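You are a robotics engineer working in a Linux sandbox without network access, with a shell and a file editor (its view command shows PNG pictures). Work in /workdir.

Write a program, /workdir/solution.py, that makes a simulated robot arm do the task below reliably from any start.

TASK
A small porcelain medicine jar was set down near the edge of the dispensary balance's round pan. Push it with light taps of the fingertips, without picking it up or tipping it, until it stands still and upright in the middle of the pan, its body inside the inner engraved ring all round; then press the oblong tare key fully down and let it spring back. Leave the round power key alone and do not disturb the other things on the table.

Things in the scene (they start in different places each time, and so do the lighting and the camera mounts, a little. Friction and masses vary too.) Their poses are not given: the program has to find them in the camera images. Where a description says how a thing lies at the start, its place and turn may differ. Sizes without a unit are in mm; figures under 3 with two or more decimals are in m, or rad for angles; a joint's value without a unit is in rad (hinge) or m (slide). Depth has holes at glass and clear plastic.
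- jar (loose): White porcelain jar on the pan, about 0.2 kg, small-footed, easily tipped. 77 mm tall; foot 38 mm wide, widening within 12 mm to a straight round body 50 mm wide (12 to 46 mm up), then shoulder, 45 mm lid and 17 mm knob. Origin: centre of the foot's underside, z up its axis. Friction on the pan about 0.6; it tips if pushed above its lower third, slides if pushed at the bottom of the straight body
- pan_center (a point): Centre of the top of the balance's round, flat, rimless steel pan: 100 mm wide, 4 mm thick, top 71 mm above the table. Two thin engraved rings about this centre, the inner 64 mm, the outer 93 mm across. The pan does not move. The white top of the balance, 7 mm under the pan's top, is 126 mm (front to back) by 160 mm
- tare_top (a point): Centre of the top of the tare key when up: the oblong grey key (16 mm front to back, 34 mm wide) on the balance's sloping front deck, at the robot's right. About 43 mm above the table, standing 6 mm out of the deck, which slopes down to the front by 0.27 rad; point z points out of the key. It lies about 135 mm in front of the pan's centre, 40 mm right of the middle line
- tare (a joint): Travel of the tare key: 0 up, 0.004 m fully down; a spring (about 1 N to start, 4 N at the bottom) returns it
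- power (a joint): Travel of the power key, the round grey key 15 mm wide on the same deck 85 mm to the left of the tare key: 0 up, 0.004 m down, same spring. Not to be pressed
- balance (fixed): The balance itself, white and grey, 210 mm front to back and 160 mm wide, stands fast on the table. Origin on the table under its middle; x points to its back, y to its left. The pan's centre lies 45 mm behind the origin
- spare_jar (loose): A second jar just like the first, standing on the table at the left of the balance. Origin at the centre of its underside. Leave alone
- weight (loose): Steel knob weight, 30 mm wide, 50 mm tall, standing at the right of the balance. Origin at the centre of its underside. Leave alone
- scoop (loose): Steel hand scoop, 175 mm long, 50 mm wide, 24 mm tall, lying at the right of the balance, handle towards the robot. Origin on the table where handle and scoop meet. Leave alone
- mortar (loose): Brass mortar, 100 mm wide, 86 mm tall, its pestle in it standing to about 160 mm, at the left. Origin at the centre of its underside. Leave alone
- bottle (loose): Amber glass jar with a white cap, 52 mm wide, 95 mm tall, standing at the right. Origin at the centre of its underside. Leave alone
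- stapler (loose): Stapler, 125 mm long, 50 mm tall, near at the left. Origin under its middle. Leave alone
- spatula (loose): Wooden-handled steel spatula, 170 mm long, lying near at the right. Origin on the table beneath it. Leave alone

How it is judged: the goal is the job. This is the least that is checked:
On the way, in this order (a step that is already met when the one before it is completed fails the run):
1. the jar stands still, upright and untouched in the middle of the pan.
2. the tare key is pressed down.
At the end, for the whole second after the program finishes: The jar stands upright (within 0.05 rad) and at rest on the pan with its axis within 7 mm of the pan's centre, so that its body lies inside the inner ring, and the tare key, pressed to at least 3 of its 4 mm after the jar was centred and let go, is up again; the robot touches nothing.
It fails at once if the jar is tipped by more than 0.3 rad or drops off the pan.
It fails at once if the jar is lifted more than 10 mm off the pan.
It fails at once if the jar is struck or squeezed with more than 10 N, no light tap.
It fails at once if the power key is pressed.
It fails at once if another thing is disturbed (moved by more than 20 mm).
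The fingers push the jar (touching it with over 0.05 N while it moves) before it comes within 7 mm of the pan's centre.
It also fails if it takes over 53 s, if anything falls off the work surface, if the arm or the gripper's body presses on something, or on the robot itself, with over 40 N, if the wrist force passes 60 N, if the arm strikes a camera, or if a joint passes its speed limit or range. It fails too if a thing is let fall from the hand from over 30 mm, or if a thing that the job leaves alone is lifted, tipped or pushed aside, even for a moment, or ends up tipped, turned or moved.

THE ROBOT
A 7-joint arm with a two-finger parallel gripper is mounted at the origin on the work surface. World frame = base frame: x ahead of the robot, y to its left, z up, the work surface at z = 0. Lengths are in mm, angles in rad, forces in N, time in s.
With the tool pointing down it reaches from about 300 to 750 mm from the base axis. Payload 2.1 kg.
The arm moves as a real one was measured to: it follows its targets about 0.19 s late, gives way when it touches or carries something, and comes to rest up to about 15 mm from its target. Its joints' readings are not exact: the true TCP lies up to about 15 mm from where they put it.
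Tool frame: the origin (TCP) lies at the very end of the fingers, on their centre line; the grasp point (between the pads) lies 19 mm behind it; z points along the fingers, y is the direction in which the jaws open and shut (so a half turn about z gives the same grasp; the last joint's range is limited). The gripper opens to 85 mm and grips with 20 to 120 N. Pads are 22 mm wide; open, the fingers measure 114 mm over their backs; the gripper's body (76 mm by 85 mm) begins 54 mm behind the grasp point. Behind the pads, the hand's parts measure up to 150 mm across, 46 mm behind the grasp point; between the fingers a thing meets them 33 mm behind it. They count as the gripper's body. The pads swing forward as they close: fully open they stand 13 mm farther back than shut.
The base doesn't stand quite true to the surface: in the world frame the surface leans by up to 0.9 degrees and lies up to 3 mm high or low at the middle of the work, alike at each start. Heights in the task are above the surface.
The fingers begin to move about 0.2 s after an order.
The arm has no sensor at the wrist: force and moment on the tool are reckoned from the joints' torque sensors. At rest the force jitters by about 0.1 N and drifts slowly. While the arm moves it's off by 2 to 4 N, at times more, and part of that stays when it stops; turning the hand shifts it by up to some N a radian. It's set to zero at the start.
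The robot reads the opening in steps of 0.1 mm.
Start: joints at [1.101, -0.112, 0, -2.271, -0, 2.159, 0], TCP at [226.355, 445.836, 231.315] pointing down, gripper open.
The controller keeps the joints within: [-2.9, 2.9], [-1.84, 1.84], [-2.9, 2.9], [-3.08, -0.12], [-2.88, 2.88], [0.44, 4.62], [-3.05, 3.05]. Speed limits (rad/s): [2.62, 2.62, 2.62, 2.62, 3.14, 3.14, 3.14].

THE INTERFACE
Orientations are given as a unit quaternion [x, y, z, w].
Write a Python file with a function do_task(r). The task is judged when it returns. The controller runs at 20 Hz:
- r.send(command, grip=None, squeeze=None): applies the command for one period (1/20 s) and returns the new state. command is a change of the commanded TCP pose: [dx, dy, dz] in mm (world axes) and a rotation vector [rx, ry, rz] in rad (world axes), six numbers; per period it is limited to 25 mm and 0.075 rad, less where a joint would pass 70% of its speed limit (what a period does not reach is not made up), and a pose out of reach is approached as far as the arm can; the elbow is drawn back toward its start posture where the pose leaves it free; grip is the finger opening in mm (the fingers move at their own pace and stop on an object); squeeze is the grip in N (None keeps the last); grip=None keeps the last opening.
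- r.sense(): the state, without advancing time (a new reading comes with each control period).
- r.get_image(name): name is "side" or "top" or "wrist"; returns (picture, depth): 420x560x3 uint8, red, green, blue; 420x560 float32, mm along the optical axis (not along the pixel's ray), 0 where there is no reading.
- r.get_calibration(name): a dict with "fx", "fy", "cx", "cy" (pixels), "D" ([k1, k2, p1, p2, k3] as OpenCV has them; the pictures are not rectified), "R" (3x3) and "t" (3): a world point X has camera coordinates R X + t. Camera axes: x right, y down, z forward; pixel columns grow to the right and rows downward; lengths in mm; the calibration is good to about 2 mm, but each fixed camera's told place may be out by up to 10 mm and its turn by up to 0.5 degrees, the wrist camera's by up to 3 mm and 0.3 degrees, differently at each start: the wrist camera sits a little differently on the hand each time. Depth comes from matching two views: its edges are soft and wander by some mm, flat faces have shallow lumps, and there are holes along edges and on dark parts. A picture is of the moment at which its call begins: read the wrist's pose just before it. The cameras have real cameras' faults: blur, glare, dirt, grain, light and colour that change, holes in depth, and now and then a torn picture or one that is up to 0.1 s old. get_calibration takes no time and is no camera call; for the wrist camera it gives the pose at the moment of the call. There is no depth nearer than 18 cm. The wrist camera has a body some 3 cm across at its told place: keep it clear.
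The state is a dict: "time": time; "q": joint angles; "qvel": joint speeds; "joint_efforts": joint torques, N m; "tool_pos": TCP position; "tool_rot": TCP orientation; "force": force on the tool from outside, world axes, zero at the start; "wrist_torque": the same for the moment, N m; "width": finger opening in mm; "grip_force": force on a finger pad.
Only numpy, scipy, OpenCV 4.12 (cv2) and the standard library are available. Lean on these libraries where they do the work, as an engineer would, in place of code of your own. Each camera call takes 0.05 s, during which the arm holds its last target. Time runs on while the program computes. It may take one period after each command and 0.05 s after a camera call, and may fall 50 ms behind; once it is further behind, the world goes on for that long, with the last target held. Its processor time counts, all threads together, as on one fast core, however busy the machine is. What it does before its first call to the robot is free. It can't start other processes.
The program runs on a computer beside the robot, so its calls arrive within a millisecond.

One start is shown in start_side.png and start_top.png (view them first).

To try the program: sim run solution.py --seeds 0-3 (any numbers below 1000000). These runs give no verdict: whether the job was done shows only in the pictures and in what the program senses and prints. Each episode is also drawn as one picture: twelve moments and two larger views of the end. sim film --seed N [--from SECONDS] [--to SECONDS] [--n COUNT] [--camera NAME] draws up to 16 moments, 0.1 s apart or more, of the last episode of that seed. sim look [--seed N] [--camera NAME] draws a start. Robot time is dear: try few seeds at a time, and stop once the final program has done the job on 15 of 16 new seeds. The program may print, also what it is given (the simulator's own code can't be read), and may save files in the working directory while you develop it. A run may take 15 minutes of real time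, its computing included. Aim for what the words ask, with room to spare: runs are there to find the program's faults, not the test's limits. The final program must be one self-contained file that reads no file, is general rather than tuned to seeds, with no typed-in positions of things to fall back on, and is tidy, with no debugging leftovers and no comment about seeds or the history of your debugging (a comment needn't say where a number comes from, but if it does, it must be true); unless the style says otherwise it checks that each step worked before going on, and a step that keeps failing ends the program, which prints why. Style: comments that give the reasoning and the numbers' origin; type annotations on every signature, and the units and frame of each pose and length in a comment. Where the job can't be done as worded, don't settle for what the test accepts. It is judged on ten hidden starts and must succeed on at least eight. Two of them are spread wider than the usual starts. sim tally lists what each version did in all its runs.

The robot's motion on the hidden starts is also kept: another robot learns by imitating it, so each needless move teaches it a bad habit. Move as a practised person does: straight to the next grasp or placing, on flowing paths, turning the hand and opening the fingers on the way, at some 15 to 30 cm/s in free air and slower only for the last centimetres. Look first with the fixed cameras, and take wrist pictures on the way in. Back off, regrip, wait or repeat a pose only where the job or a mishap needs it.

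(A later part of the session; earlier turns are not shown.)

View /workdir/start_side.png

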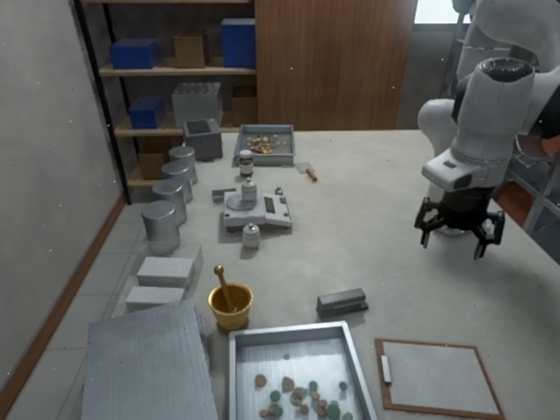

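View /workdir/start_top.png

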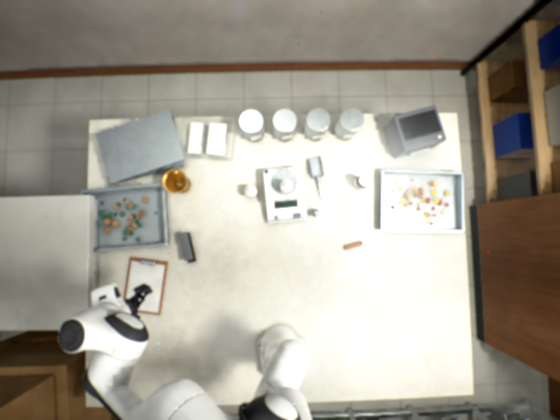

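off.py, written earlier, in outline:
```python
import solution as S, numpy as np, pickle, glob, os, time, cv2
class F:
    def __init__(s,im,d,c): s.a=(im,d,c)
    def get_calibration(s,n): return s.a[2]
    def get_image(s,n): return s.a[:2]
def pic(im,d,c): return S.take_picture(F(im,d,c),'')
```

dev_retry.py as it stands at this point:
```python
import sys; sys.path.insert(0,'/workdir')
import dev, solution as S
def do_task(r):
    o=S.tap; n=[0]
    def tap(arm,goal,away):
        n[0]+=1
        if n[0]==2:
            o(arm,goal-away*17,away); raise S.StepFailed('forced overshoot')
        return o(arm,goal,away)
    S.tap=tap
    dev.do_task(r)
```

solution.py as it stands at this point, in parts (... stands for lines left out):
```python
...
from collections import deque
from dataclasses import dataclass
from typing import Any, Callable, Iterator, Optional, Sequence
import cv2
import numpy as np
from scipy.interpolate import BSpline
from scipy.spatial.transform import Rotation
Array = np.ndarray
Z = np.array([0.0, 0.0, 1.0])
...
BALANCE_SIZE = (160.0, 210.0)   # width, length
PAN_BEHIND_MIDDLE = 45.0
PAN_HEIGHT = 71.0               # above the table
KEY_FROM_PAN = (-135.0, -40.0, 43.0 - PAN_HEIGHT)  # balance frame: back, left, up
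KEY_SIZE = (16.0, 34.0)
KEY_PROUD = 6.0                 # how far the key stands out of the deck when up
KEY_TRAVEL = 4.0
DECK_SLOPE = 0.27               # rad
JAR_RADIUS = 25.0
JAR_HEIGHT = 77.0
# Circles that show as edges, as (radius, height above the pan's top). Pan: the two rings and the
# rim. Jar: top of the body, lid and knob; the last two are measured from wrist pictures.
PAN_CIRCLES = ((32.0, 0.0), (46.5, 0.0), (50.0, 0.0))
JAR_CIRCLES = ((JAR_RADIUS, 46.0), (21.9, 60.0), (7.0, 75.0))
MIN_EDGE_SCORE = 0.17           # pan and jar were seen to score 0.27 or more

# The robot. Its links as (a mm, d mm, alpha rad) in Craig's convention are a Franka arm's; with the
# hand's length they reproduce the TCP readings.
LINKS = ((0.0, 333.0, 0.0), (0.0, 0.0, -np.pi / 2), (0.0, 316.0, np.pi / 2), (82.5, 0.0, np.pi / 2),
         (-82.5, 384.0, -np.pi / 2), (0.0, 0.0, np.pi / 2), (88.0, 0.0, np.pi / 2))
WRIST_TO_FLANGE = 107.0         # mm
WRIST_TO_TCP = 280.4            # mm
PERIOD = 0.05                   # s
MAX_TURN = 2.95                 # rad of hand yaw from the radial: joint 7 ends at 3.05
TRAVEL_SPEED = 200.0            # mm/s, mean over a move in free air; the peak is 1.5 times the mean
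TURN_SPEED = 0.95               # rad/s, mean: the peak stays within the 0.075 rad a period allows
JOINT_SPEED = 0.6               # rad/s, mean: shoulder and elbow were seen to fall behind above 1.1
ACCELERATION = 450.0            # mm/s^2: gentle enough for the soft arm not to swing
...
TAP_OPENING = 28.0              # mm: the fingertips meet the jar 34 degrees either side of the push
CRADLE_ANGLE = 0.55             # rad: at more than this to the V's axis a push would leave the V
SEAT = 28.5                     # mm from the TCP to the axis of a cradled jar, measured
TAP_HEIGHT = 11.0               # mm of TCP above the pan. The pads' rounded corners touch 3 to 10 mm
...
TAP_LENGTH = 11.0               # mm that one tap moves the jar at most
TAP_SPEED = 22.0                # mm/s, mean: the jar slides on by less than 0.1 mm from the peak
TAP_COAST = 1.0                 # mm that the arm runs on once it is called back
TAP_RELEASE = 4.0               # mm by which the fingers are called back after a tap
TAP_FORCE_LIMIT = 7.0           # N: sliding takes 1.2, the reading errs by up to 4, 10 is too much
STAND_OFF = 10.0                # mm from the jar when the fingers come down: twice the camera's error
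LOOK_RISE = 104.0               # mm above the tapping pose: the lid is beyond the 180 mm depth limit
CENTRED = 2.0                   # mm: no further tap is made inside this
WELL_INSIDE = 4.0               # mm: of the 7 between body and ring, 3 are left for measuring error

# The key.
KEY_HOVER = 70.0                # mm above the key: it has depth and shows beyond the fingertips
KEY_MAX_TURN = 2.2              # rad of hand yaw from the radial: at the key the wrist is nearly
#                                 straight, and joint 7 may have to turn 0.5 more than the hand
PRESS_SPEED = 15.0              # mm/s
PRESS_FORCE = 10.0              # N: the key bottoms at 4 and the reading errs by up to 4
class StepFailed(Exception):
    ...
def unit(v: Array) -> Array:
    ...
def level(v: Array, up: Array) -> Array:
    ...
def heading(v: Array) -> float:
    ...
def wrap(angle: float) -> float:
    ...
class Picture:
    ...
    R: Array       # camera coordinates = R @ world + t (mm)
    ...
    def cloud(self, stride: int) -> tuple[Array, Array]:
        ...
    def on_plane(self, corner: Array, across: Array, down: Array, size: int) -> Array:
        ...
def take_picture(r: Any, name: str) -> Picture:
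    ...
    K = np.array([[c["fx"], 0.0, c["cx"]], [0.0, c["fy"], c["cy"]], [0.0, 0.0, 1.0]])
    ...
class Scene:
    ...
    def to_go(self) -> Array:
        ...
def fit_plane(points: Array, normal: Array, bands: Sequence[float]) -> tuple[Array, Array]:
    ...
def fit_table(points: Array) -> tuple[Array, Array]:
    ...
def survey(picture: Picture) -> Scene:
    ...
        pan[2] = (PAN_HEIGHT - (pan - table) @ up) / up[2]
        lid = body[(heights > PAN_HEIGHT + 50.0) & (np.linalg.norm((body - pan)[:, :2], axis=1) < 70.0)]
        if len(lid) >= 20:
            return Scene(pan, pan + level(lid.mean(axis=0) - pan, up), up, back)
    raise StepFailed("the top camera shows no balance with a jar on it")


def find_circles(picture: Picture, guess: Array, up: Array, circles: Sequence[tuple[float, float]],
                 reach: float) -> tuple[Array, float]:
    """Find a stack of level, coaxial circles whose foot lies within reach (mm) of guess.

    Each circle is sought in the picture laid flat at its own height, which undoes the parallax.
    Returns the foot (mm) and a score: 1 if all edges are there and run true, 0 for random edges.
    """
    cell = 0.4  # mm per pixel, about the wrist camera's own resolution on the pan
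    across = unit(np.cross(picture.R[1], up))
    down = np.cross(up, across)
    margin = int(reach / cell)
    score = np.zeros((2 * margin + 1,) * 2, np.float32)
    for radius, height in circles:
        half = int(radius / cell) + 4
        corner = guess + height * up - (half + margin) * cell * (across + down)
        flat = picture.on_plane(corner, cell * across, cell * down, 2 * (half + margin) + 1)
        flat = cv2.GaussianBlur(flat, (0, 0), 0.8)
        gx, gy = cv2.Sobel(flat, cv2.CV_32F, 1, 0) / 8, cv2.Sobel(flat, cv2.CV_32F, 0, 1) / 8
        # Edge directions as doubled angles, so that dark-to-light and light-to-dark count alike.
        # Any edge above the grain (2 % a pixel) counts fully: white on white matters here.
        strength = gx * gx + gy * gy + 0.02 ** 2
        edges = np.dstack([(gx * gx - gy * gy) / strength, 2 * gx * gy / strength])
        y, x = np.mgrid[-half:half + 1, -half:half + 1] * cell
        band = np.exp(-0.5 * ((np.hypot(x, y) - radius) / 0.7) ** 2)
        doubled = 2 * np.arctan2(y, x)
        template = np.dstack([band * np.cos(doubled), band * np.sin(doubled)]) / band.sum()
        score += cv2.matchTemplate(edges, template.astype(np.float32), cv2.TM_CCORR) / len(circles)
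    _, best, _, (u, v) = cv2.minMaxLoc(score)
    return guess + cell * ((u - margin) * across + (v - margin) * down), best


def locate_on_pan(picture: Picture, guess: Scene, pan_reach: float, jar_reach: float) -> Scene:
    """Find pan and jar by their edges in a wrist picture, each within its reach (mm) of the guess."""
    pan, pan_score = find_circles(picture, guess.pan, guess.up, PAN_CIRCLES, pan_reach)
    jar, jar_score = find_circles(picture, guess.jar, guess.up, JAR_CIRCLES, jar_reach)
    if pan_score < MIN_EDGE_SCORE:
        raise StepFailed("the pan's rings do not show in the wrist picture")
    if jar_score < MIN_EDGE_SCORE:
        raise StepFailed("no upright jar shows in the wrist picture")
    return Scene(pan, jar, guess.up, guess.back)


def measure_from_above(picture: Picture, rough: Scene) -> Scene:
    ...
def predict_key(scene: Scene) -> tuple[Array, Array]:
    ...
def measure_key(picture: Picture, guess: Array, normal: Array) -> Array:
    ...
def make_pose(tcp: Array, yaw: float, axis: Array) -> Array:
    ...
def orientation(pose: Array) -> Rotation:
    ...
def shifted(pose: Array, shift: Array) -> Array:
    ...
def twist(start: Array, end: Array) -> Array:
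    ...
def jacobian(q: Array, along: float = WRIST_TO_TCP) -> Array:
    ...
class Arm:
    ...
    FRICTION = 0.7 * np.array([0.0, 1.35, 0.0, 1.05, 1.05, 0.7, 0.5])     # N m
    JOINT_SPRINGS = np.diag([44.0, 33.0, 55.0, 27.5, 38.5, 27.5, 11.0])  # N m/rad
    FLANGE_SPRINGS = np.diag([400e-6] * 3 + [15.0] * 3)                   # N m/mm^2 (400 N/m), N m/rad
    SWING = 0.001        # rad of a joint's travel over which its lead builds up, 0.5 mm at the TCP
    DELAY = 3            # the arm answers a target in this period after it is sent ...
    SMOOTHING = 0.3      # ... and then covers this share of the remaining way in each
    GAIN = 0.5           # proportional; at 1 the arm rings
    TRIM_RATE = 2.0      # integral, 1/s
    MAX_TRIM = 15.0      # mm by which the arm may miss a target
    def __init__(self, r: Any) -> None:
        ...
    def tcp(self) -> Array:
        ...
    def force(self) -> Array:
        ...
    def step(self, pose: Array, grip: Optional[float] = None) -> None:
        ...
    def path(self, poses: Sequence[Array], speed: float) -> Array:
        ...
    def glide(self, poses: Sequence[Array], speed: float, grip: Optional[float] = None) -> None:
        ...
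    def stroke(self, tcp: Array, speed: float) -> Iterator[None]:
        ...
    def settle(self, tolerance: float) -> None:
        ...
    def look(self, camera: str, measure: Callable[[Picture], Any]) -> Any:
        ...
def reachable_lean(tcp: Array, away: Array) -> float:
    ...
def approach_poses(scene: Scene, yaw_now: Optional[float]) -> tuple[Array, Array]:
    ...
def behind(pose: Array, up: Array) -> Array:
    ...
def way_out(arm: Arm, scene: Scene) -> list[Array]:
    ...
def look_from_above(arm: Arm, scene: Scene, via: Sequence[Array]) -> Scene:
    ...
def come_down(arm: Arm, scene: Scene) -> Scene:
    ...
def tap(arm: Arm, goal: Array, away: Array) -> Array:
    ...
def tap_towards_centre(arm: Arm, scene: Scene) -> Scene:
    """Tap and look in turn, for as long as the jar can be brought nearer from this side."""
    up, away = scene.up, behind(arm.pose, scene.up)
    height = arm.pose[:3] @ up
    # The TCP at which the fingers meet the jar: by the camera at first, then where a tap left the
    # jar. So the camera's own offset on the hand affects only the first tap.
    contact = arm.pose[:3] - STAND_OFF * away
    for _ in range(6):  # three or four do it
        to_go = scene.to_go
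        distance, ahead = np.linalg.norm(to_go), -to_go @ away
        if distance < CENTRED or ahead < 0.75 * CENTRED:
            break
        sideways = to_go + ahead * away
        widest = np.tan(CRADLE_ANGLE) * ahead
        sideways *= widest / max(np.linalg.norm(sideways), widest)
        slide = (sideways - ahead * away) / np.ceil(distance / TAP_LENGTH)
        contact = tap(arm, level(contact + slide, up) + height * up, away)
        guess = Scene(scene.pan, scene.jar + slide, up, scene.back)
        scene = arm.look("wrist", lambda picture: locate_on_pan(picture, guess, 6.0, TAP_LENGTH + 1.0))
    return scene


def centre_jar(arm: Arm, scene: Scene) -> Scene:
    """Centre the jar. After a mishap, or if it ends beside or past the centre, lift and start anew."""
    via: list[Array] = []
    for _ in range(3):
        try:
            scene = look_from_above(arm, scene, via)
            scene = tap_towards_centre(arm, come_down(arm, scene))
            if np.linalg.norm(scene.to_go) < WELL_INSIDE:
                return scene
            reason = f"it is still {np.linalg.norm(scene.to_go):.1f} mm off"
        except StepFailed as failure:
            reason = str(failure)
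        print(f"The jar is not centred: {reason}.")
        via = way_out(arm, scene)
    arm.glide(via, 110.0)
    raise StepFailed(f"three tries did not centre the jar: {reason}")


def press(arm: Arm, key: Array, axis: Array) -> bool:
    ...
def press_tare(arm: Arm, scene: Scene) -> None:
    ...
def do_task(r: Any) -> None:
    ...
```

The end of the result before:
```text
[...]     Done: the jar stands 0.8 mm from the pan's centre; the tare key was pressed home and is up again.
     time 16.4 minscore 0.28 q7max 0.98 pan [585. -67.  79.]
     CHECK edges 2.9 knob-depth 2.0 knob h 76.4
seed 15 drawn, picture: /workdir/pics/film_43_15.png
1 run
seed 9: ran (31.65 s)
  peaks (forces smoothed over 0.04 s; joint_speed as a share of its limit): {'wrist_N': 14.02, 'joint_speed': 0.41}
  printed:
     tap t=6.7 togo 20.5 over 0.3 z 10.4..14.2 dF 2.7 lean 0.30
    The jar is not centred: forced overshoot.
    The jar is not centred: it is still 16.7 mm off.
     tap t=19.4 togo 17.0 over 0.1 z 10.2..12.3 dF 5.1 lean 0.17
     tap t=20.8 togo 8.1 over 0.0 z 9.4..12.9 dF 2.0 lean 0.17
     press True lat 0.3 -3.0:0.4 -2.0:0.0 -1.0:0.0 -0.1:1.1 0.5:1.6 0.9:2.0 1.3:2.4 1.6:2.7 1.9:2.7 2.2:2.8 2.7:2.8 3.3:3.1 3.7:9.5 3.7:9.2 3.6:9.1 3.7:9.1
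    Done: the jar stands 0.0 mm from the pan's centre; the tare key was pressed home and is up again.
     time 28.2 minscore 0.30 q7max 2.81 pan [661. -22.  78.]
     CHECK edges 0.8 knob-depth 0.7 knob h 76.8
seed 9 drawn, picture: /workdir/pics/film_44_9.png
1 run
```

```bash
cd /workdir; cat > t8.py <<'E'
from off import *
import inspect,itertools
src=inspect.getsource(S.find_circles).replace("(0, 0), 0.8","(0, 0), BL").replace("0.02 ** 2","EP ** 2").replace("/ 0.7)","/ BW)").replace("    _, best, _, (u, v)","    return score\n    _, best, _, (u, v)")
L=[]
for f in sorted(glob.glob('data/run*'))[-19:]:
    log,pics,scs=pickle.load(open(f,'rb'))
    for i,sc in (scs[0],scs[1],scs[-1]): L.append((pic(*pics[i][1:4]),sc))
def ev(a):
    g=dict(vars(S));g.update(BL=a[0],EP=a[1],BW=a[2]);exec(src,g);R=[]
    y,x=np.mgrid[-30:31,-30:31]*.4;d=np.hypot(x,y)
    for P,sc in L:
        o=[]
        for k,c in(('jar',a[3]),('pan',S.PAN_CIRCLES)):
            s=g['find_circles'](P,sc[k],sc['up'],c,12.01);o+=[s[d<2].max(),s[d>3.5].max()]
        R.append(o)
    R=np.array(R);return '%s jar ratio min %.2f p10 %.2f true min %.2f false med %.2f max %.2f | pan %.2f min %.2f'%(a,(R[:,0]/R[:,1]).min(),np.percentile(R[:,0]/R[:,1],10),R[:,0].min(),np.median(R[:,1]),R[:,1].max(),(R[:,2]/R[:,3]).min(),R[:,2].min())
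from multiprocessing import Pool
J=S.JAR_CIRCLES
A=[(b,e,w,J) for b in(.5,.8,1.2) for e in(.005,.01,.02) for w in(.4,.7)]+[(.8,.01,.4,c) for c in(J[1:],(J[0],J[1],J[1],J[2]),(J[0],J[1],(7.8,73)),(J[0],J[1],(6.2,76.5)),(J[0],J[1],(6.2,76.5),(8,72)),((24.6,46),J[1],J[2]),((25,44),J[1],J[2]))]
print('\n'.join(Pool(4).map(ev,A)))
E
OMP_NUM_THREADS=1 python3 t8.py
```

```text
(0.5, 0.005, 0.4, ((25.0, 46.0), (21.9, 60.0), (7.0, 75.0))) jar ratio min 1.15 p10 1.34 true min 0.38 false med 0.37 max 0.46 | pan 1.21 min 0.37
(0.5, 0.005, 0.7, ((25.0, 46.0), (21.9, 60.0), (7.0, 75.0))) jar ratio min 1.10 p10 1.26 true min 0.35 false med 0.36 max 0.45 | pan 1.17 min 0.34
(0.5, 0.01, 0.4, ((25.0, 46.0), (21.9, 60.0), (7.0, 75.0))) jar ratio min 1.20 p10 1.40 true min 0.35 false med 0.34 max 0.43 | pan 1.32 min 0.38
(0.5, 0.01, 0.7, ((25.0, 46.0), (21.9, 60.0), (7.0, 75.0))) jar ratio min 1.13 p10 1.30 true min 0.32 false med 0.32 max 0.42 | pan 1.28 min 0.35
(0.5, 0.02, 0.4, ((25.0, 46.0), (21.9, 60.0), (7.0, 75.0))) jar ratio min 1.22 p10 1.44 true min 0.28 false med 0.29 max 0.38 | pan 1.42 min 0.38
(0.5, 0.02, 0.7, ((25.0, 46.0), (21.9, 60.0), (7.0, 75.0))) jar ratio min 1.14 p10 1.33 true min 0.26 false med 0.27 max 0.38 | pan 1.38 min 0.35
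(0.8, 0.005, 0.4, ((25.0, 46.0), (21.9, 60.0), (7.0, 75.0))) jar ratio min 1.13 p10 1.32 true min 0.40 false med 0.39 max 0.50 | pan 1.19 min 0.38
(0.8, 0.005, 0.7, ((25.0, 46.0), (21.9, 60.0), (7.0, 75.0))) jar ratio min 1.10 p10 1.27 true min 0.36 false med 0.38 max 0.48 | pan 1.16 min 0.36
(0.8, 0.01, 0.4, ((25.0, 46.0), (21.9, 60.0), (7.0, 75.0))) jar ratio min 1.19 p10 1.37 true min 0.36 false med 0.36 max 0.46 | pan 1.27 min 0.39
(0.8, 0.01, 0.7, ((25.0, 46.0), (21.9, 60.0), (7.0, 75.0))) jar ratio min 1.13 p10 1.31 true min 0.33 false med 0.34 max 0.45 | pan 1.23 min 0.37
(0.8, 0.02, 0.4, ((25.0, 46.0), (21.9, 60.0), (7.0, 75.0))) jar ratio min 1.20 p10 1.41 true min 0.29 false med 0.30 max 0.41 | pan 1.36 min 0.38
(0.8, 0.02, 0.7, ((25.0, 46.0), (21.9, 60.0), (7.0, 75.0))) jar ratio min 1.13 p10 1.33 true min 0.26 false med 0.28 max 0.40 | pan 1.32 min 0.36
(1.2, 0.005, 0.4, ((25.0, 46.0), (21.9, 60.0), (7.0, 75.0))) jar ratio min 1.11 p10 1.28 true min 0.41 false med 0.42 max 0.53 | pan 1.16 min 0.39
(1.2, 0.005, 0.7, ((25.0, 46.0), (21.9, 60.0), (7.0, 75.0))) jar ratio min 1.11 p10 1.24 true min 0.36 false med 0.41 max 0.52 | pan 1.12 min 0.37
(1.2, 0.01, 0.4, ((25.0, 46.0), (21.9, 60.0), (7.0, 75.0))) jar ratio min 1.17 p10 1.32 true min 0.38 false med 0.38 max 0.49 | pan 1.20 min 0.39
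(1.2, 0.01, 0.7, ((25.0, 46.0), (21.9, 60.0), (7.0, 75.0))) jar ratio min 1.15 p10 1.29 true min 0.32 false med 0.36 max 0.48 | pan 1.17 min 0.38
(1.2, 0.02, 0.4, ((25.0, 46.0), (21.9, 60.0), (7.0, 75.0))) jar ratio min 1.19 p10 1.38 true min 0.29 false med 0.32 max 0.43 | pan 1.29 min 0.38
(1.2, 0.02, 0.7, ((25.0, 46.0), (21.9, 60.0), (7.0, 75.0))) jar ratio min 1.14 p10 1.34 true min 0.25 false med 0.29 max 0.42 | pan 1.25 min 0.36
(0.8, 0.01, 0.4, ((21.9, 60.0), (7.0, 75.0))) jar ratio min 1.09 p10 1.25 true min 0.32 false med 0.38 max 0.49 | pan 1.27 min 0.39
(0.8, 0.01, 0.4, ((25.0, 46.0), (21.9, 60.0), (21.9, 60.0), (7.0, 75.0))) jar ratio min 1.18 p10 1.35 true min 0.36 false med 0.36 max 0.48 | pan 1.27 min 0.39
(0.8, 0.01, 0.4, ((25.0, 46.0), (21.9, 60.0), (7.8, 73))) jar ratio min 1.16 p10 1.27 true min 0.37 false med 0.37 max 0.48 | pan 1.27 min 0.39
(0.8, 0.01, 0.4, ((25.0, 46.0), (21.9, 60.0), (6.2, 76.5))) jar ratio min 1.17 p10 1.40 true min 0.32 false med 0.35 max 0.49 | pan 1.27 min 0.39
(0.8, 0.01, 0.4, ((25.0, 46.0), (21.9, 60.0), (6.2, 76.5), (8, 72))) jar ratio min 1.31 p10 1.47 true min 0.35 false med 0.34 max 0.43 | pan 1.27 min 0.39
(0.8, 0.01, 0.4, ((24.6, 46), (21.9, 60.0), (7.0, 75.0))) jar ratio min 1.14 p10 1.32 true min 0.34 false med 0.37 max 0.49 | pan 1.27 min 0.39
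(0.8, 0.01, 0.4, ((25, 44), (21.9, 60.0), (7.0, 75.0))) jar ratio min 1.18 p10 1.34 true min 0.35 false med 0.36 max 0.49 | pan 1.27 min 0.39
```

```bash
cd /workdir; python3 - <<'E'
s=open('t8.py').read()
s=s.replace('L=[]','''src=src.replace("+ 4\\n","+ 12\\n").replace("        doubled =","        wide=np.exp(-0.5*((np.hypot(x, y)-radius)/WD)**2); band=band/band.sum()-SUB*wide/wide.sum()\\n        doubled =").replace("]) / band.sum()","])")\nL=[]''',1)
s=s.replace("BW=a[2])","BW=a[2],WD=a[4],SUB=a[5])")
s=s[:s.index("A=[")]+"J2=(J[0],J[1],(6.2,76.5),(8,72))\nA=[(.6,e,w,J2,wd,sb) for e in(.012,.02) for w in(.4,.6) for wd,sb in((2,0),(1.5,1),(2.5,1),(2,.6))]\nprint('\\n'.join(o.replace(str(J2),'') for o in Pool(4).map(ev,A)))\n"
open('t8.py','w').write(s)
E
OMP_NUM_THREADS=1 python3 t8.py
```

```text
(0.6, 0.012, 0.4, , 2, 0) jar ratio min 1.33 p10 1.48 true min 0.34 false med 0.32 max 0.42 | pan 1.32 min 0.39
(0.6, 0.012, 0.4, , 1.5, 1) jar ratio min 2.04 p10 2.14 true min 0.11 false med 0.06 max 0.10 | pan 2.05 min 0.09
(0.6, 0.012, 0.4, , 2.5, 1) jar ratio min 1.76 p10 1.95 true min 0.14 false med 0.09 max 0.13 | pan 2.17 min 0.14
(0.6, 0.012, 0.4, , 2, 0.6) jar ratio min 1.57 p10 1.72 true min 0.21 false med 0.16 max 0.24 | pan 1.52 min 0.24
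(0.6, 0.012, 0.6, , 2, 0) jar ratio min 1.28 p10 1.40 true min 0.31 false med 0.31 max 0.40 | pan 1.29 min 0.37
(0.6, 0.012, 0.6, , 1.5, 1) jar ratio min 1.90 p10 2.00 true min 0.08 false med 0.05 max 0.08 | pan 2.19 min 0.07
(0.6, 0.012, 0.6, , 2.5, 1) jar ratio min 1.51 p10 1.79 true min 0.11 false med 0.08 max 0.11 | pan 2.28 min 0.12
(0.6, 0.012, 0.6, , 2, 0.6) jar ratio min 1.47 p10 1.62 true min 0.18 false med 0.15 max 0.21 | pan 1.52 min 0.22
(0.6, 0.02, 0.4, , 2, 0) jar ratio min 1.37 p10 1.53 true min 0.29 false med 0.27 max 0.38 | pan 1.40 min 0.38
(0.6, 0.02, 0.4, , 1.5, 1) jar ratio min 1.96 p10 2.28 true min 0.10 false med 0.06 max 0.09 | pan 2.38 min 0.10
(0.6, 0.02, 0.4, , 2.5, 1) jar ratio min 1.75 p10 2.08 true min 0.13 false med 0.08 max 0.13 | pan 2.43 min 0.15
(0.6, 0.02, 0.4, , 2, 0.6) jar ratio min 1.63 p10 1.72 true min 0.19 false med 0.14 max 0.22 | pan 1.67 min 0.24
(0.6, 0.02, 0.6, , 2, 0) jar ratio min 1.30 p10 1.42 true min 0.26 false med 0.26 max 0.36 | pan 1.36 min 0.37
(0.6, 0.02, 0.6, , 1.5, 1) jar ratio min 1.90 p10 2.13 true min 0.07 false med 0.05 max 0.07 | pan 2.56 min 0.08
(0.6, 0.02, 0.6, , 2.5, 1) jar ratio min 1.49 p10 1.93 true min 0.10 false med 0.07 max 0.11 | pan 2.61 min 0.13
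(0.6, 0.02, 0.6, , 2, 0.6) jar ratio min 1.51 p10 1.64 true min 0.16 false med 0.13 max 0.20 | pan 1.65 min 0.22
```

```bash
cd /workdir; python3 - <<'E'
s=open('solution.py').read()
def rep(a,b):
    global s
    assert s.count(a)==1,(a,s.count(a)); s=s.replace(a,b)
rep("(7.0, 75.0))","(8.0, 72.0), (6.2, 76.5))")
rep("rim. Jar: top of the body, lid and knob; the last two are measured from wrist pictures.","rim. Jar: top of the body, then lid, knob and the knob's flat top as measured from wrist pictures.")
rep("MIN_EDGE_SCORE = 0.17           # pan and jar were seen to score 0.27 or more","MIN_EDGE_SCORE = 0.08           # pan and jar were seen to score 0.12 or more")
rep("half = int(radius / cell) + 4","half = int((radius + 5.0) / cell)")
rep("(0, 0), 0.8)","(0, 0), 0.6)"); rep("0.02 ** 2","0.015 ** 2"); rep("(2 % a pixel)","(1.5 % a pixel)")
rep('''        band = np.exp(-0.5 * ((np.hypot(x, y) - radius) / 0.7) ** 2)
''','''        # A narrow band less a wide one: edges on the circle count, those 2 mm beside it count against.
        narrow, wide = (np.exp(-0.5 * ((np.hypot(x, y) - radius) / width) ** 2) for width in (cell, 2.0))
        band = narrow / narrow.sum() - wide / wide.sum()
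''')
rep("np.sin(doubled)]) / band.sum()","np.sin(doubled)])")
rep("a score: 1 if all edges are there and run true, 0 for random edges.","a score, which is 0 for edges that have nothing to do with the circles.")
rep("locate_on_pan(picture, guess, 6.0, TAP_LENGTH + 1.0)","locate_on_pan(picture, guess, 6.0, 8.0)")
rep('''            scene = tap_towards_centre(arm, come_down(arm, scene))
''','''            if abs(wrap(heading(-scene.to_go) - arm.pose[3])) > WRONG_SIDE:  # a mishap has moved it
                scene = look_from_above(arm, scene, [])
            scene = tap_towards_centre(arm, come_down(arm, scene))
''')
rep("CENTRED = 2.0 ","WRONG_SIDE = 0.8                # rad: more yaw than this is not corrected on the way down, by the jar\nCENTRED = 2.0 ")
open('solution.py','w').write(s)
E
cat > t9.py <<'E'
from off import *
R=[];rng=np.random.default_rng(0)
for f in sorted(glob.glob('data/run*'))[-19:]:
    log,pics,scs=pickle.load(open(f,'rb'))
    for i,sc in scs:
        P=pic(*pics[i][1:4]);t=time.time();o=[]
        for k,c in(('jar',S.JAR_CIRCLES),('pan',S.PAN_CIRCLES)):
            p,s=S.find_circles(P,sc[k]+S.level(rng.uniform(-4,4,3),sc['up']),sc['up'],c,8);o+=[np.linalg.norm(p-sc[k]),s]
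        R.append(o+[time.time()-t])
R=np.array(R);np.set_printoptions(precision=3);print(len(R),R.min(0),R.mean(0),R.max(0))
E
OMP_NUM_THREADS=1 python3 t9.py; sim run dev_retry.py --seeds 9-9; sim run dev.py --seeds 15-15; awk 'length>110' solution.py; cat solution.py
```

```text
98 [0.034 0.125 0.109 0.122 0.026] [0.424 0.221 0.523 0.171 0.028] [0.89  0.301 1.501 0.207 0.032]
seed 9: ran (29.51 s, 0.06 s of it while the program computed)
  peaks (forces smoothed over 0.04 s; joint_speed as a share of its limit): {'wrist_N': 13.99, 'joint_speed': 0.39}
  printed:
     tap t=6.6 togo 20.6 over 0.2 z 10.3..14.2 dF 3.0 lean 0.30
    The jar is not centred: forced overshoot.
     tap t=17.1 togo 16.9 over -0.0 z 10.2..12.3 dF 2.3 lean 0.17
     tap t=18.5 togo 8.8 over 0.1 z 9.3..12.9 dF 3.4 lean 0.17
     press True lat 0.1 -3.0:-0.2 -1.9:-0.1 -0.9:0.0 -0.1:1.1 0.5:1.3 1.0:1.7 1.3:1.8 1.6:1.9 1.9:2.1 2.3:2.8 2.7:2.6 3.3:2.8 3.7:9.0 3.7:8.9 3.7:9.1 3.7:9.1
    Done: the jar stands 0.4 mm from the pan's centre; the tare key was pressed home and is up again.
     time 26.1 minscore 0.16 q7max 2.61 pan [661. -23.  78.]
     CHECK edges 0.8 knob-depth 1.9 knob h 76.7
seed 9 drawn, picture: /workdir/pics/film_45_9.png
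1 run
seed 15: ran (20.0 s)
  peaks (forces smoothed over 0.04 s; joint_speed as a share of its limit): {'wrist_N': 15.6, 'joint_speed': 0.34}
  printed:
     tap t=7.0 togo 24.8 over -0.4 z 10.8..11.7 dF 2.3 lean 0.25
     tap t=8.2 togo 19.0 over -0.2 z 11.1..11.8 dF 2.5 lean 0.25
     tap t=9.6 togo 10.1 over -0.4 z 10.9..11.2 dF 1.7 lean 0.25
     press True lat 0.2 -2.8:1.6 -1.9:1.6 -1.0:1.2 -0.1:1.0 0.8:1.1 1.6:2.5 2.3:2.9 2.8:3.1 3.2:3.3 3.6:3.8 4.0:4.1 4.5:4.8 5.0:4.9 5.5:7.2 5.7:11.9 5.7:11.9
    Done: the jar stands 1.2 mm from the pan's centre; the tare key was pressed home and is up again.
     time 16.6 minscore 0.13 q7max 1.01 pan [583. -69.  78.]
     CHECK edges 2.2 knob-depth 2.2 knob h 76.5
seed 15 drawn, picture: /workdir/pics/film_46_15.png
1 run
            clock.append(clock[-1] + max(np.linalg.norm(motion[:3]) / speed, np.linalg.norm(motion[3:]) / TURN_SPEED,
"""Tap a medicine jar to the middle of a balance's pan, then press the tare key.

The top camera says roughly where the balance and the jar are. Everything finer comes from the
wrist camera: it rides on the hand, so the error of the joint readings cancels out. The jar is
tapped with the front corners of the two half-open fingertips, which cradle it like a V so that it
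cannot skid off sideways. The hand leans away from the jar: the knuckles then clear the lid, and
the camera looks straight down on jar and pan, so that each tap is aimed from a fresh picture.

Units: mm, rad, N, s. Points and directions are in the world frame (the robot's base, as the joint
readings give it) unless a comment says otherwise.
"""
from collections import deque
from dataclasses import dataclass
from typing import Any, Callable, Iterator, Optional, Sequence

import cv2
import numpy as np
from scipy.interpolate import BSpline
from scipy.spatial.transform import Rotation

Array = np.ndarray
Z = np.array([0.0, 0.0, 1.0])

# The things, from the task's description (mm).
BALANCE_SIZE = (160.0, 210.0)   # width, length
PAN_BEHIND_MIDDLE = 45.0
PAN_HEIGHT = 71.0               # above the table
KEY_FROM_PAN = (-135.0, -40.0, 43.0 - PAN_HEIGHT)  # balance frame: back, left, up
KEY_SIZE = (16.0, 34.0)
KEY_PROUD = 6.0                 # how far the key stands out of the deck when up
KEY_TRAVEL = 4.0
DECK_SLOPE = 0.27               # rad
JAR_RADIUS = 25.0
JAR_HEIGHT = 77.0
# Circles that show as edges, as (radius, height above the pan's top). Pan: the two rings and the
# rim. Jar: top of the body, then lid, knob and the knob's flat top as measured from wrist pictures.
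PAN_CIRCLES = ((32.0, 0.0), (46.5, 0.0), (50.0, 0.0))
JAR_CIRCLES = ((JAR_RADIUS, 46.0), (21.9, 60.0), (8.0, 72.0), (6.2, 76.5))
MIN_EDGE_SCORE = 0.08           # pan and jar were seen to score 0.12 or more

# The robot. Its links as (a mm, d mm, alpha rad) in Craig's convention are a Franka arm's; with the
# hand's length they reproduce the TCP readings.
LINKS = ((0.0, 333.0, 0.0), (0.0, 0.0, -np.pi / 2), (0.0, 316.0, np.pi / 2), (82.5, 0.0, np.pi / 2),
         (-82.5, 384.0, -np.pi / 2), (0.0, 0.0, np.pi / 2), (88.0, 0.0, np.pi / 2))
WRIST_TO_FLANGE = 107.0         # mm
WRIST_TO_TCP = 280.4            # mm
PERIOD = 0.05                   # s
MAX_TURN = 2.95                 # rad of hand yaw from the radial: joint 7 ends at 3.05
TRAVEL_SPEED = 200.0            # mm/s, mean over a move in free air; the peak is 1.5 times the mean
TURN_SPEED = 0.95               # rad/s, mean: the peak stays within the 0.075 rad a period allows
JOINT_SPEED = 0.6               # rad/s, mean: shoulder and elbow were seen to fall behind above 1.1
ACCELERATION = 450.0            # mm/s^2: gentle enough for the soft arm not to swing

# The taps.
TAP_OPENING = 28.0              # mm: the fingertips meet the jar 34 degrees either side of the push
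CRADLE_ANGLE = 0.55             # rad: at more than this to the V's axis a push would leave the V
SEAT = 28.5                     # mm from the TCP to the axis of a cradled jar, measured
TAP_HEIGHT = 11.0               # mm of TCP above the pan. The pads' rounded corners touch 3 to 10 mm
#                                 higher: between the jar's foot (12) and where it would tip (25)
TAP_LENGTH = 11.0               # mm that one tap moves the jar at most
TAP_SPEED = 22.0                # mm/s, mean: the jar slides on by less than 0.1 mm from the peak
TAP_COAST = 1.0                 # mm that the arm runs on once it is called back
TAP_RELEASE = 4.0               # mm by which the fingers are called back after a tap
TAP_FORCE_LIMIT = 7.0           # N: sliding takes 1.2, the reading errs by up to 4, 10 is too much
STAND_OFF = 10.0                # mm from the jar when the fingers come down: twice the camera's error
LOOK_RISE = 104.0               # mm above the tapping pose: the lid is beyond the 180 mm depth limit
WRONG_SIDE = 0.8                # rad: more yaw than this is not corrected on the way down, by the jar
CENTRED = 2.0                   # mm: no further tap is made inside this
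WELL_INSIDE = 4.0               # mm: of the 7 between body and ring, 3 are left for measuring error

# The key.
KEY_HOVER = 70.0                # mm above the key: it has depth and shows beyond the fingertips
KEY_MAX_TURN = 2.2              # rad of hand yaw from the radial: at the key the wrist is nearly
#                                 straight, and joint 7 may have to turn 0.5 more than the hand
PRESS_SPEED = 15.0              # mm/s
PRESS_FORCE = 10.0              # N: the key bottoms at 4 and the reading errs by up to 4


class StepFailed(Exception):
    """A step did not work; the message says why."""


def unit(v: Array) -> Array:
    return v / np.linalg.norm(v)


def level(v: Array, up: Array) -> Array:
    """The part of v that is square to the unit vector up."""
    return v - (v @ up) * up


def heading(v: Array) -> float:
    """The angle of v about the world's z axis, from x, in rad."""
    return float(np.arctan2(v[1], v[0]))


def wrap(angle: float) -> float:
    return (angle + np.pi) % (2 * np.pi) - np.pi


# ------------------------------------------------------------------------------------- seeing

@dataclass
class Picture:
    grey: Array    # log brightness, so that edges count alike in bright and dim light
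    depth: Array   # mm along the optical axis, 0 for none
    K: Array
    D: Array
    R: Array       # camera coordinates = R @ world + t (mm)
    t: Array

    def cloud(self, stride: int) -> tuple[Array, Array]:
        """World points (mm) of every stride-th pixel, and the mask of those that have depth."""
        depth = self.depth[::stride, ::stride]
        rows, cols = np.indices(depth.shape, dtype=np.float32) * stride
        pixels = np.dstack([cols, rows]).reshape(-1, 1, 2)
        rays = cv2.undistortPoints(pixels, self.K, self.D).reshape(*depth.shape, 2)
        return (np.dstack([rays * depth[..., None], depth]) - self.t) @ self.R, depth > 0

    def on_plane(self, corner: Array, across: Array, down: Array, size: int) -> Array:
        """The picture laid flat: pixel (u, v) shows the world point corner + u across + v down."""
        to_ray = np.column_stack([self.R @ across, self.R @ down, self.R @ corner + self.t])
        maps = cv2.initUndistortRectifyMap(self.K, self.D, np.linalg.inv(to_ray), np.eye(3),
                                           (size, size), cv2.CV_32FC1)
        return cv2.remap(self.grey, *maps, cv2.INTER_LINEAR, borderMode=cv2.BORDER_REPLICATE)


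def take_picture(r: Any, name: str) -> Picture:
    c = r.get_calibration(name)  # first: the picture is of the moment at which its call begins
    colour, depth = r.get_image(name)
    grey = np.log(cv2.cvtColor(colour, cv2.COLOR_RGB2GRAY).astype(np.float32) + 10.0)
    K = np.array([[c["fx"], 0.0, c["cx"]], [0.0, c["fy"], c["cy"]], [0.0, 0.0, 1.0]])
    return Picture(grey, depth, K, *(np.asarray(c[k], float) for k in ("D", "R", "t")))


@dataclass
class Scene:
    pan: Array     # centre of the pan's top, mm
    jar: Array     # centre of the jar's underside, mm
    up: Array      # unit normal of table and pan
    back: Array    # unit vector from the balance's front to its back

    @property
    def to_go(self) -> Array:
        """The slide (mm) that would centre the jar."""
        return level(self.pan - self.jar, self.up)


def fit_plane(points: Array, normal: Array, bands: Sequence[float]) -> tuple[Array, Array]:
    """A point (mm) and the unit normal of the plane on which most of the points lie.

    Starts from the given normal and refits to the points within each narrower band (mm) in turn.
    """
    if len(points) < 100:
        raise StepFailed("too little depth to fit a plane")
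    centre = points.mean(axis=0)
    centre = centre + np.median((points - centre) @ normal) * normal
    for band in bands:
        near = points[np.abs((points - centre) @ normal) < band]
        if len(near) < 100:
            raise StepFailed("no flat face where one was expected")
        centre = near.mean(axis=0)
        fitted = np.linalg.eigh(np.cov(near.T))[1][:, 0]
        normal = fitted * np.sign(fitted @ normal)
    return centre, normal


def fit_table(points: Array) -> tuple[Array, Array]:
    """A point (mm) and the normal of the table, which no camera puts 30 mm from z = 0."""
    return fit_plane(points[np.abs(points[:, 2]) < 30.0], Z, (12.0, 6.0, 3.0))


def survey(picture: Picture) -> Scene:
    """Find balance and jar in the top camera's depth; good to 2 or 3 cm for the hand."""
    points, valid = picture.cloud(1)
    valid &= (np.linalg.norm(points[..., :2], axis=2) < 900.0) & (points[..., 0] > 200.0)
    table, up = fit_table(points[valid][::5])
    height = (points - table) @ up
    raised = valid & (height > 22.0) & (height < 170.0)  # the deck's low edge up to the jar's knob
    # Fill the display's hole, then cut off neighbours: 15 pixels are 60 mm, more than a jar's width.
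    solid = np.zeros(raised.shape, np.uint8)
    outlines = cv2.findContours(raised.astype(np.uint8), cv2.RETR_EXTERNAL, cv2.CHAIN_APPROX_SIMPLE)[0]
    cv2.drawContours(solid, outlines, -1, 1, cv2.FILLED)
    solid = cv2.morphologyEx(solid, cv2.MORPH_OPEN, cv2.getStructuringElement(cv2.MORPH_ELLIPSE, (15, 15)))
    count, labels = cv2.connectedComponents(solid)
    for label in range(1, count):
        mask = (labels == label) & raised
        body, heights = points[mask], height[mask]
        if len(body) < 500:
            continue
        middle, sides, degrees = cv2.minAreaRect(body[:, :2].astype(np.float32))
        if np.abs(np.sort(sides) - BALANCE_SIZE).max() > 25.0:
            continue
        angle = np.radians(degrees) + (np.pi / 2 if sides[1] > sides[0] else 0.0)
        back = np.array([np.cos(angle), np.sin(angle), 0.0])
        middle = np.array([*middle, 0.0])
        back *= np.sign(np.cov((body - middle) @ back, heights)[0, 1])  # the back is the high end
        pan = middle + PAN_BEHIND_MIDDLE * back
        pan[2] = (PAN_HEIGHT - (pan - table) @ up) / up[2]
        lid = body[(heights > PAN_HEIGHT + 50.0) & (np.linalg.norm((body - pan)[:, :2], axis=1) < 70.0)]
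        if len(lid) >= 20:
            return Scene(pan, pan + level(lid.mean(axis=0) - pan, up), up, back)
    raise StepFailed("the top camera shows no balance with a jar on it")


def find_circles(picture: Picture, guess: Array, up: Array, circles: Sequence[tuple[float, float]],
                 reach: float) -> tuple[Array, float]:
    """Find a stack of level, coaxial circles whose foot lies within reach (mm) of guess.

    Each circle is sought in the picture laid flat at its own height, which undoes the parallax.
    Returns the foot (mm) and a score, which is 0 for edges that have nothing to do with the circles.
    """
    cell = 0.4  # mm per pixel, about the wrist camera's own resolution on the pan
    across = unit(np.cross(picture.R[1], up))
    down = np.cross(up, across)
    margin = int(reach / cell)
    score = np.zeros((2 * margin + 1,) * 2, np.float32)
    for radius, height in circles:
        half = int((radius + 5.0) / cell)
        corner = guess + height * up - (half + margin) * cell * (across + down)
        flat = picture.on_plane(corner, cell * across, cell * down, 2 * (half + margin) + 1)
        flat = cv2.GaussianBlur(flat, (0, 0), 0.6)
        gx, gy = cv2.Sobel(flat, cv2.CV_32F, 1, 0) / 8, cv2.Sobel(flat, cv2.CV_32F, 0, 1) / 8
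        # Edge directions as doubled angles, so that dark-to-light and light-to-dark count alike.
        # Any edge above the grain (1.5 % a pixel) counts fully: white on white matters here.
        strength = gx * gx + gy * gy + 0.015 ** 2
        edges = np.dstack([(gx * gx - gy * gy) / strength, 2 * gx * gy / strength])
        y, x = np.mgrid[-half:half + 1, -half:half + 1] * cell
        # A narrow band less a wide one: edges on the circle count, those 2 mm beside it count against.
        narrow, wide = (np.exp(-0.5 * ((np.hypot(x, y) - radius) / width) ** 2) for width in (cell, 2.0))
        band = narrow / narrow.sum() - wide / wide.sum()
        doubled = 2 * np.arctan2(y, x)
        template = np.dstack([band * np.cos(doubled), band * np.sin(doubled)])
        score += cv2.matchTemplate(edges, template.astype(np.float32), cv2.TM_CCORR) / len(circles)
    _, best, _, (u, v) = cv2.minMaxLoc(score)
    return guess + cell * ((u - margin) * across + (v - margin) * down), best


def locate_on_pan(picture: Picture, guess: Scene, pan_reach: float, jar_reach: float) -> Scene:
    """Find pan and jar by their edges in a wrist picture, each within its reach (mm) of the guess."""
    pan, pan_score = find_circles(picture, guess.pan, guess.up, PAN_CIRCLES, pan_reach)
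    jar, jar_score = find_circles(picture, guess.jar, guess.up, JAR_CIRCLES, jar_reach)
    if pan_score < MIN_EDGE_SCORE:
        raise StepFailed("the pan's rings do not show in the wrist picture")
    if jar_score < MIN_EDGE_SCORE:
        raise StepFailed("no upright jar shows in the wrist picture")
    return Scene(pan, jar, guess.up, guess.back)


def measure_from_above(picture: Picture, rough: Scene) -> Scene:
< truncated lines 278-368 >
...they keep sliding while the controller draws the elbow back.
    FRICTION = 0.7 * np.array([0.0, 1.35, 0.0, 1.05, 1.05, 0.7, 0.5])     # N m
    JOINT_SPRINGS = np.diag([44.0, 33.0, 55.0, 27.5, 38.5, 27.5, 11.0])  # N m/rad
    FLANGE_SPRINGS = np.diag([400e-6] * 3 + [15.0] * 3)                   # N m/mm^2 (400 N/m), N m/rad
    SWING = 0.001        # rad of a joint's travel over which its lead builds up, 0.5 mm at the TCP
    DELAY = 3            # the arm answers a target in this period after it is sent ...
    SMOOTHING = 0.3      # ... and then covers this share of the remaining way in each
    GAIN = 0.5           # proportional; at 1 the arm rings
    TRIM_RATE = 2.0      # integral, 1/s
    MAX_TRIM = 15.0      # mm by which the arm may miss a target

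    def __init__(self, r: Any) -> None:
        self.r = r
        self.state = r.sense()
        self.sent_tcp = self.tcp
        self.sent_turn = Rotation.from_quat(self.state["tool_rot"])
        x_axis, _, z_axis = self.sent_turn.as_matrix().T
        self.pose = make_pose(self.tcp, heading(x_axis), -z_axis)  # where the hand is meant to be
        self.pending = deque([self.tcp] * self.DELAY, maxlen=self.DELAY)  # TCP targets under way, mm
        self.expected = self.tcp   # where an arm with the lag but no friction would have its TCP, mm
        self.trim = np.zeros(3)    # mm added to the target
        self.leading = np.zeros(7)  # -1 to 1: the way each joint was last sent

    @property
    def tcp(self) -> Array:
        return np.array(self.state["tool_pos"], float)

    @property
    def force(self) -> Array:
        return np.array(self.state["force"], float)

    def step(self, pose: Array, grip: Optional[float] = None) -> None:
        """Aim at the pose for one period; grip is the opening in mm."""
        J, flange = jacobian(self.state["q"]), jacobian(self.state["q"], WRIST_TO_FLANGE)
        dq = np.linalg.pinv(J) @ twist(self.pose, pose)
        self.leading = np.clip(self.leading + dq / self.SWING, -1.0, 1.0)
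        stiffness = self.JOINT_SPRINGS + flange.T @ self.FLANGE_SPRINGS @ flange
        lead = J @ np.linalg.solve(stiffness, self.FRICTION * self.leading)
        error = self.expected - self.tcp
        # At speed the error is mostly lag, which passes by itself: it is kept out of the trim.
        calm = 1.0 / (1.0 + (np.linalg.norm(pose[:3] - self.expected) / 10.0) ** 2)
        self.trim = np.clip(self.trim + calm * self.TRIM_RATE * PERIOD * error, -self.MAX_TRIM, self.MAX_TRIM)
        move = pose[:3] + lead[:3] + self.trim + self.GAIN * error - self.sent_tcp
        turn = (Rotation.from_rotvec(lead[3:]) * orientation(pose) * self.sent_turn.inv()).as_rotvec()
        # The controller drops what exceeds 25 mm or 0.075 rad, so the excess is sent later.
        move *= 24.5 / max(np.linalg.norm(move), 24.5)
        turn *= 0.074 / max(np.linalg.norm(turn), 0.074)
        self.state = self.r.send(np.concatenate([move, turn]), grip=grip)
        self.sent_tcp, self.sent_turn = self.sent_tcp + move, Rotation.from_rotvec(turn) * self.sent_turn
        self.pose = pose
        self.pending.append(pose[:3])
        self.expected = self.expected + self.SMOOTHING * (self.pending[0] - self.expected)

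    def path(self, poses: Sequence[Array], speed: float) -> Array:
        """One pose per period, from rest to rest at a mean speed (mm/s), ending at the last pose.

        The poses before the last are corners, which the path rounds off.
        """
        corners = np.array([self.pose, *poses])
        degree = min(2, len(poses))
        knots = np.pad(np.linspace(0.0, 1.0, len(corners) - degree + 1), degree, mode="edge")
        curve = BSpline(knots, corners, degree)
        u = np.linspace(0.0, 1.0, 41)
        samples = curve(u)
        q = np.array(self.state["q"], float)
        clock, length = [0.0], 0.0
        for start, end in zip(samples, samples[1:]):
            motion = twist(start, end)
            dq = np.linalg.pinv(jacobian(q)) @ motion
            q += dq
            length += np.linalg.norm(motion[:3])
            clock.append(clock[-1] + max(np.linalg.norm(motion[:3]) / speed, np.linalg.norm(motion[3:]) / TURN_SPEED,
                                         np.abs(dq[:6]).max() / JOINT_SPEED))
        # A cubic ease-in and -out accelerates at up to 6 length / duration squared.
        duration = max(clock[-1], np.sqrt(6.0 * length / ACCELERATION), PERIOD)
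        s = np.linspace(0.0, 1.0, int(np.ceil(duration / PERIOD)) + 1)[1:]
        return curve(np.interp(s * s * (3 - 2 * s) * clock[-1], clock, u))

    def glide(self, poses: Sequence[Array], speed: float, grip: Optional[float] = None) -> None:
        """Follow the path; the fingers go to grip (mm) once 20 mm clear of what they were next to."""
        start = self.tcp
        for pose in self.path(poses, speed):
            self.step(pose, grip if np.linalg.norm(self.tcp - start) > 20.0 else None)

    def stroke(self, tcp: Array, speed: float) -> Iterator[None]:
        """Go straight to tcp (mm) and aim at it for up to 1 s more, yielding after each period."""
        path = self.path([np.concatenate([tcp, self.pose[3:]])], speed)
        for pose in [*path, *[path[-1]] * round(1.0 / PERIOD)]:
            self.step(pose)
            yield

    def settle(self, tolerance: float) -> None:
        """Let the arm come within tolerance (mm) and slow down, so that a late picture is still true."""
        for _ in range(30):
            before = self.tcp
            self.step(self.pose)
            miss = np.linalg.norm(self.tcp - self.pose[:3])
            if miss < tolerance and np.linalg.norm(self.tcp - before) < 0.4:  # 8 mm/s
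                return
        if miss > 2.0 * tolerance:
            raise StepFailed(f"the hand stays {miss:.0f} mm from its target")

    def look(self, camera: str, measure: Callable[[Picture], Any]) -> Any:
        """Measure something in a picture; a spoilt picture is taken again, up to three times."""
        for _ in range(3):
            try:
                return measure(take_picture(self.r, camera))
            except StepFailed:
                self.step(self.pose)
        return measure(take_picture(self.r, camera))


# ------------------------------------------------------------------------------------ the job

def reachable_lean(tcp: Array, away: Array) -> float:
    """How far (rad) the hand may lean towards the level direction away, with its TCP (mm) there.

    0.28 rad puts the camera over the jar and keeps the knuckles well off the lid; at the far end of
    the reach less has to do. From shoulder to joint 6 the stretched arm measures 719 mm.
    """
    shoulder, offset = LINKS[0][1] * Z, LINKS[6][0]
    for lean in np.linspace(0.28, 0.06, 12):
        axis = np.cos(lean) * Z + np.sin(lean) * away
        wrist = tcp + WRIST_TO_TCP * axis - shoulder
        if np.linalg.norm(wrist - offset * unit(level(wrist, axis))) < 700.0:
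            break
    return float(lean)


def approach_poses(scene: Scene, yaw_now: Optional[float]) -> tuple[Array, Array]:
    """The pose to look from, and below it the pose STAND_OFF behind the jar from which to tap.

    Of the yaws a full turn apart, the one nearest yaw_now (rad) is taken, or without it the one
    nearest the middle of the last joint's range. What that range lacks, the V makes up.
    """
    radial = heading(scene.pan)
    near = radial if yaw_now is None else yaw_now
    yaw = float(np.clip(near + wrap(heading(-scene.to_go) - near), radial - MAX_TURN, radial + MAX_TURN))
    away = unit(level(np.array([np.cos(yaw), np.sin(yaw), 0.0]), scene.up))
    tcp = scene.jar + (SEAT + STAND_OFF) * away + TAP_HEIGHT * scene.up
    rise = LOOK_RISE * scene.up + 6.0 * away  # slanting: more room by the lid, where the hand is fast
    lean = reachable_lean(tcp + rise, away)
    ready = make_pose(tcp, yaw, np.cos(lean) * scene.up + np.sin(lean) * away)
    return shifted(ready, rise), ready


def behind(pose: Array, up: Array) -> Array:
    """The level unit vector from a cradled jar to the fingers."""
    return unit(level(orientation(pose).as_matrix()[:, 0], up))


def way_out(arm: Arm, scene: Scene) -> list[Array]:
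    """Corners of a path that draws the fingers off the jar and lifts them 30 mm above its knob."""
    away = behind(arm.pose, scene.up)
    rise = JAR_HEIGHT + 30.0 - (arm.pose[:3] - scene.pan) @ scene.up
    return [shifted(arm.pose, 14.0 * away + 8.0 * scene.up), shifted(arm.pose, 20.0 * away + rise * scene.up)]


def look_from_above(arm: Arm, scene: Scene, via: Sequence[Array]) -> Scene:
    """Go to above the place to tap from, turning the hand on the way, and measure the scene anew."""
    arm.glide([*via, approach_poses(scene, None)[0]], TRAVEL_SPEED, grip=TAP_OPENING)
    arm.settle(6.0)
    return arm.look("wrist", lambda picture: measure_from_above(picture, scene))


def come_down(arm: Arm, scene: Scene) -> Scene:
    """Bring the fingertips down behind the jar and see how it stands from there."""
    above, ready = approach_poses(scene, arm.pose[3])
    # With the corner this high, nine tenths of the sideways correction are made above the lid.
    arm.glide([0.85 * above + 0.15 * ready, ready], 110.0)
    arm.settle(2.5)
    return arm.look("wrist", lambda picture: locate_on_pan(picture, scene, 8.0, 8.0))


def tap(arm: Arm, goal: Array, away: Array) -> Array:
    """Nudge forward to the goal (TCP, mm) and let go again; returns the foremost TCP reached."""
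    resting = arm.force
    track = [arm.tcp]
    for _ in arm.stroke(goal, TAP_SPEED):
        track.append(arm.tcp)
        if np.linalg.norm(arm.force - resting) > TAP_FORCE_LIMIT:
            raise StepFailed("the fingers met more resistance than a sliding jar gives")
        if (arm.tcp - goal) @ away < TAP_COAST:
            break
    for _ in arm.stroke(goal + TAP_RELEASE * away, TAP_SPEED):
        track.append(arm.tcp)
        foremost = min(track, key=lambda tcp: tcp @ away)
        if (arm.tcp - foremost) @ away > 1.0:  # off the jar
            break
    return foremost


def tap_towards_centre(arm: Arm, scene: Scene) -> Scene:
    """Tap and look in turn, for as long as the jar can be brought nearer from this side."""
    up, away = scene.up, behind(arm.pose, scene.up)
    height = arm.pose[:3] @ up
    # The TCP at which the fingers meet the jar: by the camera at first, then where a tap left the
    # jar. So the camera's own offset on the hand affects only the first tap.
    contact = arm.pose[:3] - STAND_OFF * away
    for _ in range(6):  # three or four do it
        to_go = scene.to_go
        distance, ahead = np.linalg.norm(to_go), -to_go @ away
        if distance < CENTRED or ahead < 0.75 * CENTRED:
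            break
        sideways = to_go + ahead * away
        widest = np.tan(CRADLE_ANGLE) * ahead
        sideways *= widest / max(np.linalg.norm(sideways), widest)
        slide = (sideways - ahead * away) / np.ceil(distance / TAP_LENGTH)
        contact = tap(arm, level(contact + slide, up) + height * up, away)
        guess = Scene(scene.pan, scene.jar + slide, up, scene.back)
        scene = arm.look("wrist", lambda picture: locate_on_pan(picture, guess, 6.0, 8.0))
    return scene


def centre_jar(arm: Arm, scene: Scene) -> Scene:
    """Centre the jar. After a mishap, or if it ends beside or past the centre, lift and start anew."""
    via: list[Array] = []
    for _ in range(3):
        try:
            scene = look_from_above(arm, scene, via)
            if abs(wrap(heading(-scene.to_go) - arm.pose[3])) > WRONG_SIDE:  # a mishap has moved it
                scene = look_from_above(arm, scene, [])
            scene = tap_towards_centre(arm, come_down(arm, scene))
            if np.linalg.norm(scene.to_go) < WELL_INSIDE:
                return scene
            reason = f"it is still {np.linalg.norm(scene.to_go):.1f} mm off"
        except StepFailed as failure:
            reason = str(failure)
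        print(f"The jar is not centred: {reason}.")
        via = way_out(arm, scene)
    arm.glide(via, 110.0)
    raise StepFailed(f"three tries did not centre the jar: {reason}")


def press(arm: Arm, key: Array, axis: Array) -> bool:
    """Press the key (centre of its top, mm) against the unit vector axis and rise again.

    Says whether it bottomed: a firm stop was felt, and at the depth where the key's stop is.
    """
    hover = arm.pose
    arm.glide([make_pose(key + gap * axis, hover[3], axis) for gap in (40.0, 8.0)], 90.0)
    forces: list[float] = []
    stopped = False
    while not stopped and (key - arm.pose[:3]) @ axis < 25.0:
        arm.step(shifted(arm.pose, -PRESS_SPEED * PERIOD * axis))
        forces.append(arm.force @ axis)
        # The zero is read while creeping down through the air, as the reading shifts with motion.
        stopped = len(forces) > 6 and forces[-1] - np.median(forces[3:6]) > PRESS_FORCE
    depth = (key - arm.tcp) @ axis
    arm.glide([shifted(arm.pose, 40.0 * axis), hover], 110.0)
    return stopped and abs(depth - KEY_TRAVEL) < 5.0  # the wrist camera's place is good to 5 mm


def press_tare(arm: Arm, scene: Scene) -> None:
    """Go from the jar to the tare key, press it home and see that it has come up again.

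    The shut fingers lean half-way to square with the deck. A fingertip that overhangs the key by
    6 mm then dips 0.8 mm of the 2 that are left when the key is down, and the elbow stays off its
    limit if the balance is near. The yaw does not matter to the key, so the hand keeps what it can.
    """
    key, normal = predict_key(scene)
    axis = unit(normal + scene.up)
    yaw = float(np.clip(arm.pose[3], heading(key) - KEY_MAX_TURN, heading(key) + KEY_MAX_TURN))
    hover = make_pose(key + KEY_HOVER * axis, yaw, axis)
    back_off, lifted = way_out(arm, scene)
    if behind(arm.pose, scene.up) @ unit(level(key - arm.tcp, scene.up)) > 0.5:
        via = [back_off]  # the way leads off from the jar: no need to climb over it
    else:
        via = [back_off, lifted, shifted(hover, (lifted[2] - hover[2]) * Z)]
    arm.glide([*via, hover], 150.0, grip=0.0)
    arm.settle(4.0)
    key = arm.look("wrist", lambda picture: measure_key(picture, key, normal))
    for _ in range(2):
        bottomed = press(arm, key, axis)
        arm.settle(4.0)
        # This finds only a raised key, so it also shows that the key has sprung back.
        key = arm.look("wrist", lambda picture: measure_key(picture, key, normal))
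        if bottomed:
            return
    raise StepFailed("the tare key did not go down to its stop")


def do_task(r: Any) -> None:
    arm = Arm(r)
    try:
        scene = centre_jar(arm, arm.look("top", survey))
        press_tare(arm, scene)
    except StepFailed as failure:
        print(f"Stopped: {failure}.")
    else:
        print(f"Done: the jar stands {np.linalg.norm(scene.to_go):.1f} mm from the pan's centre; "
              "the tare key was pressed home and is up again.")
```

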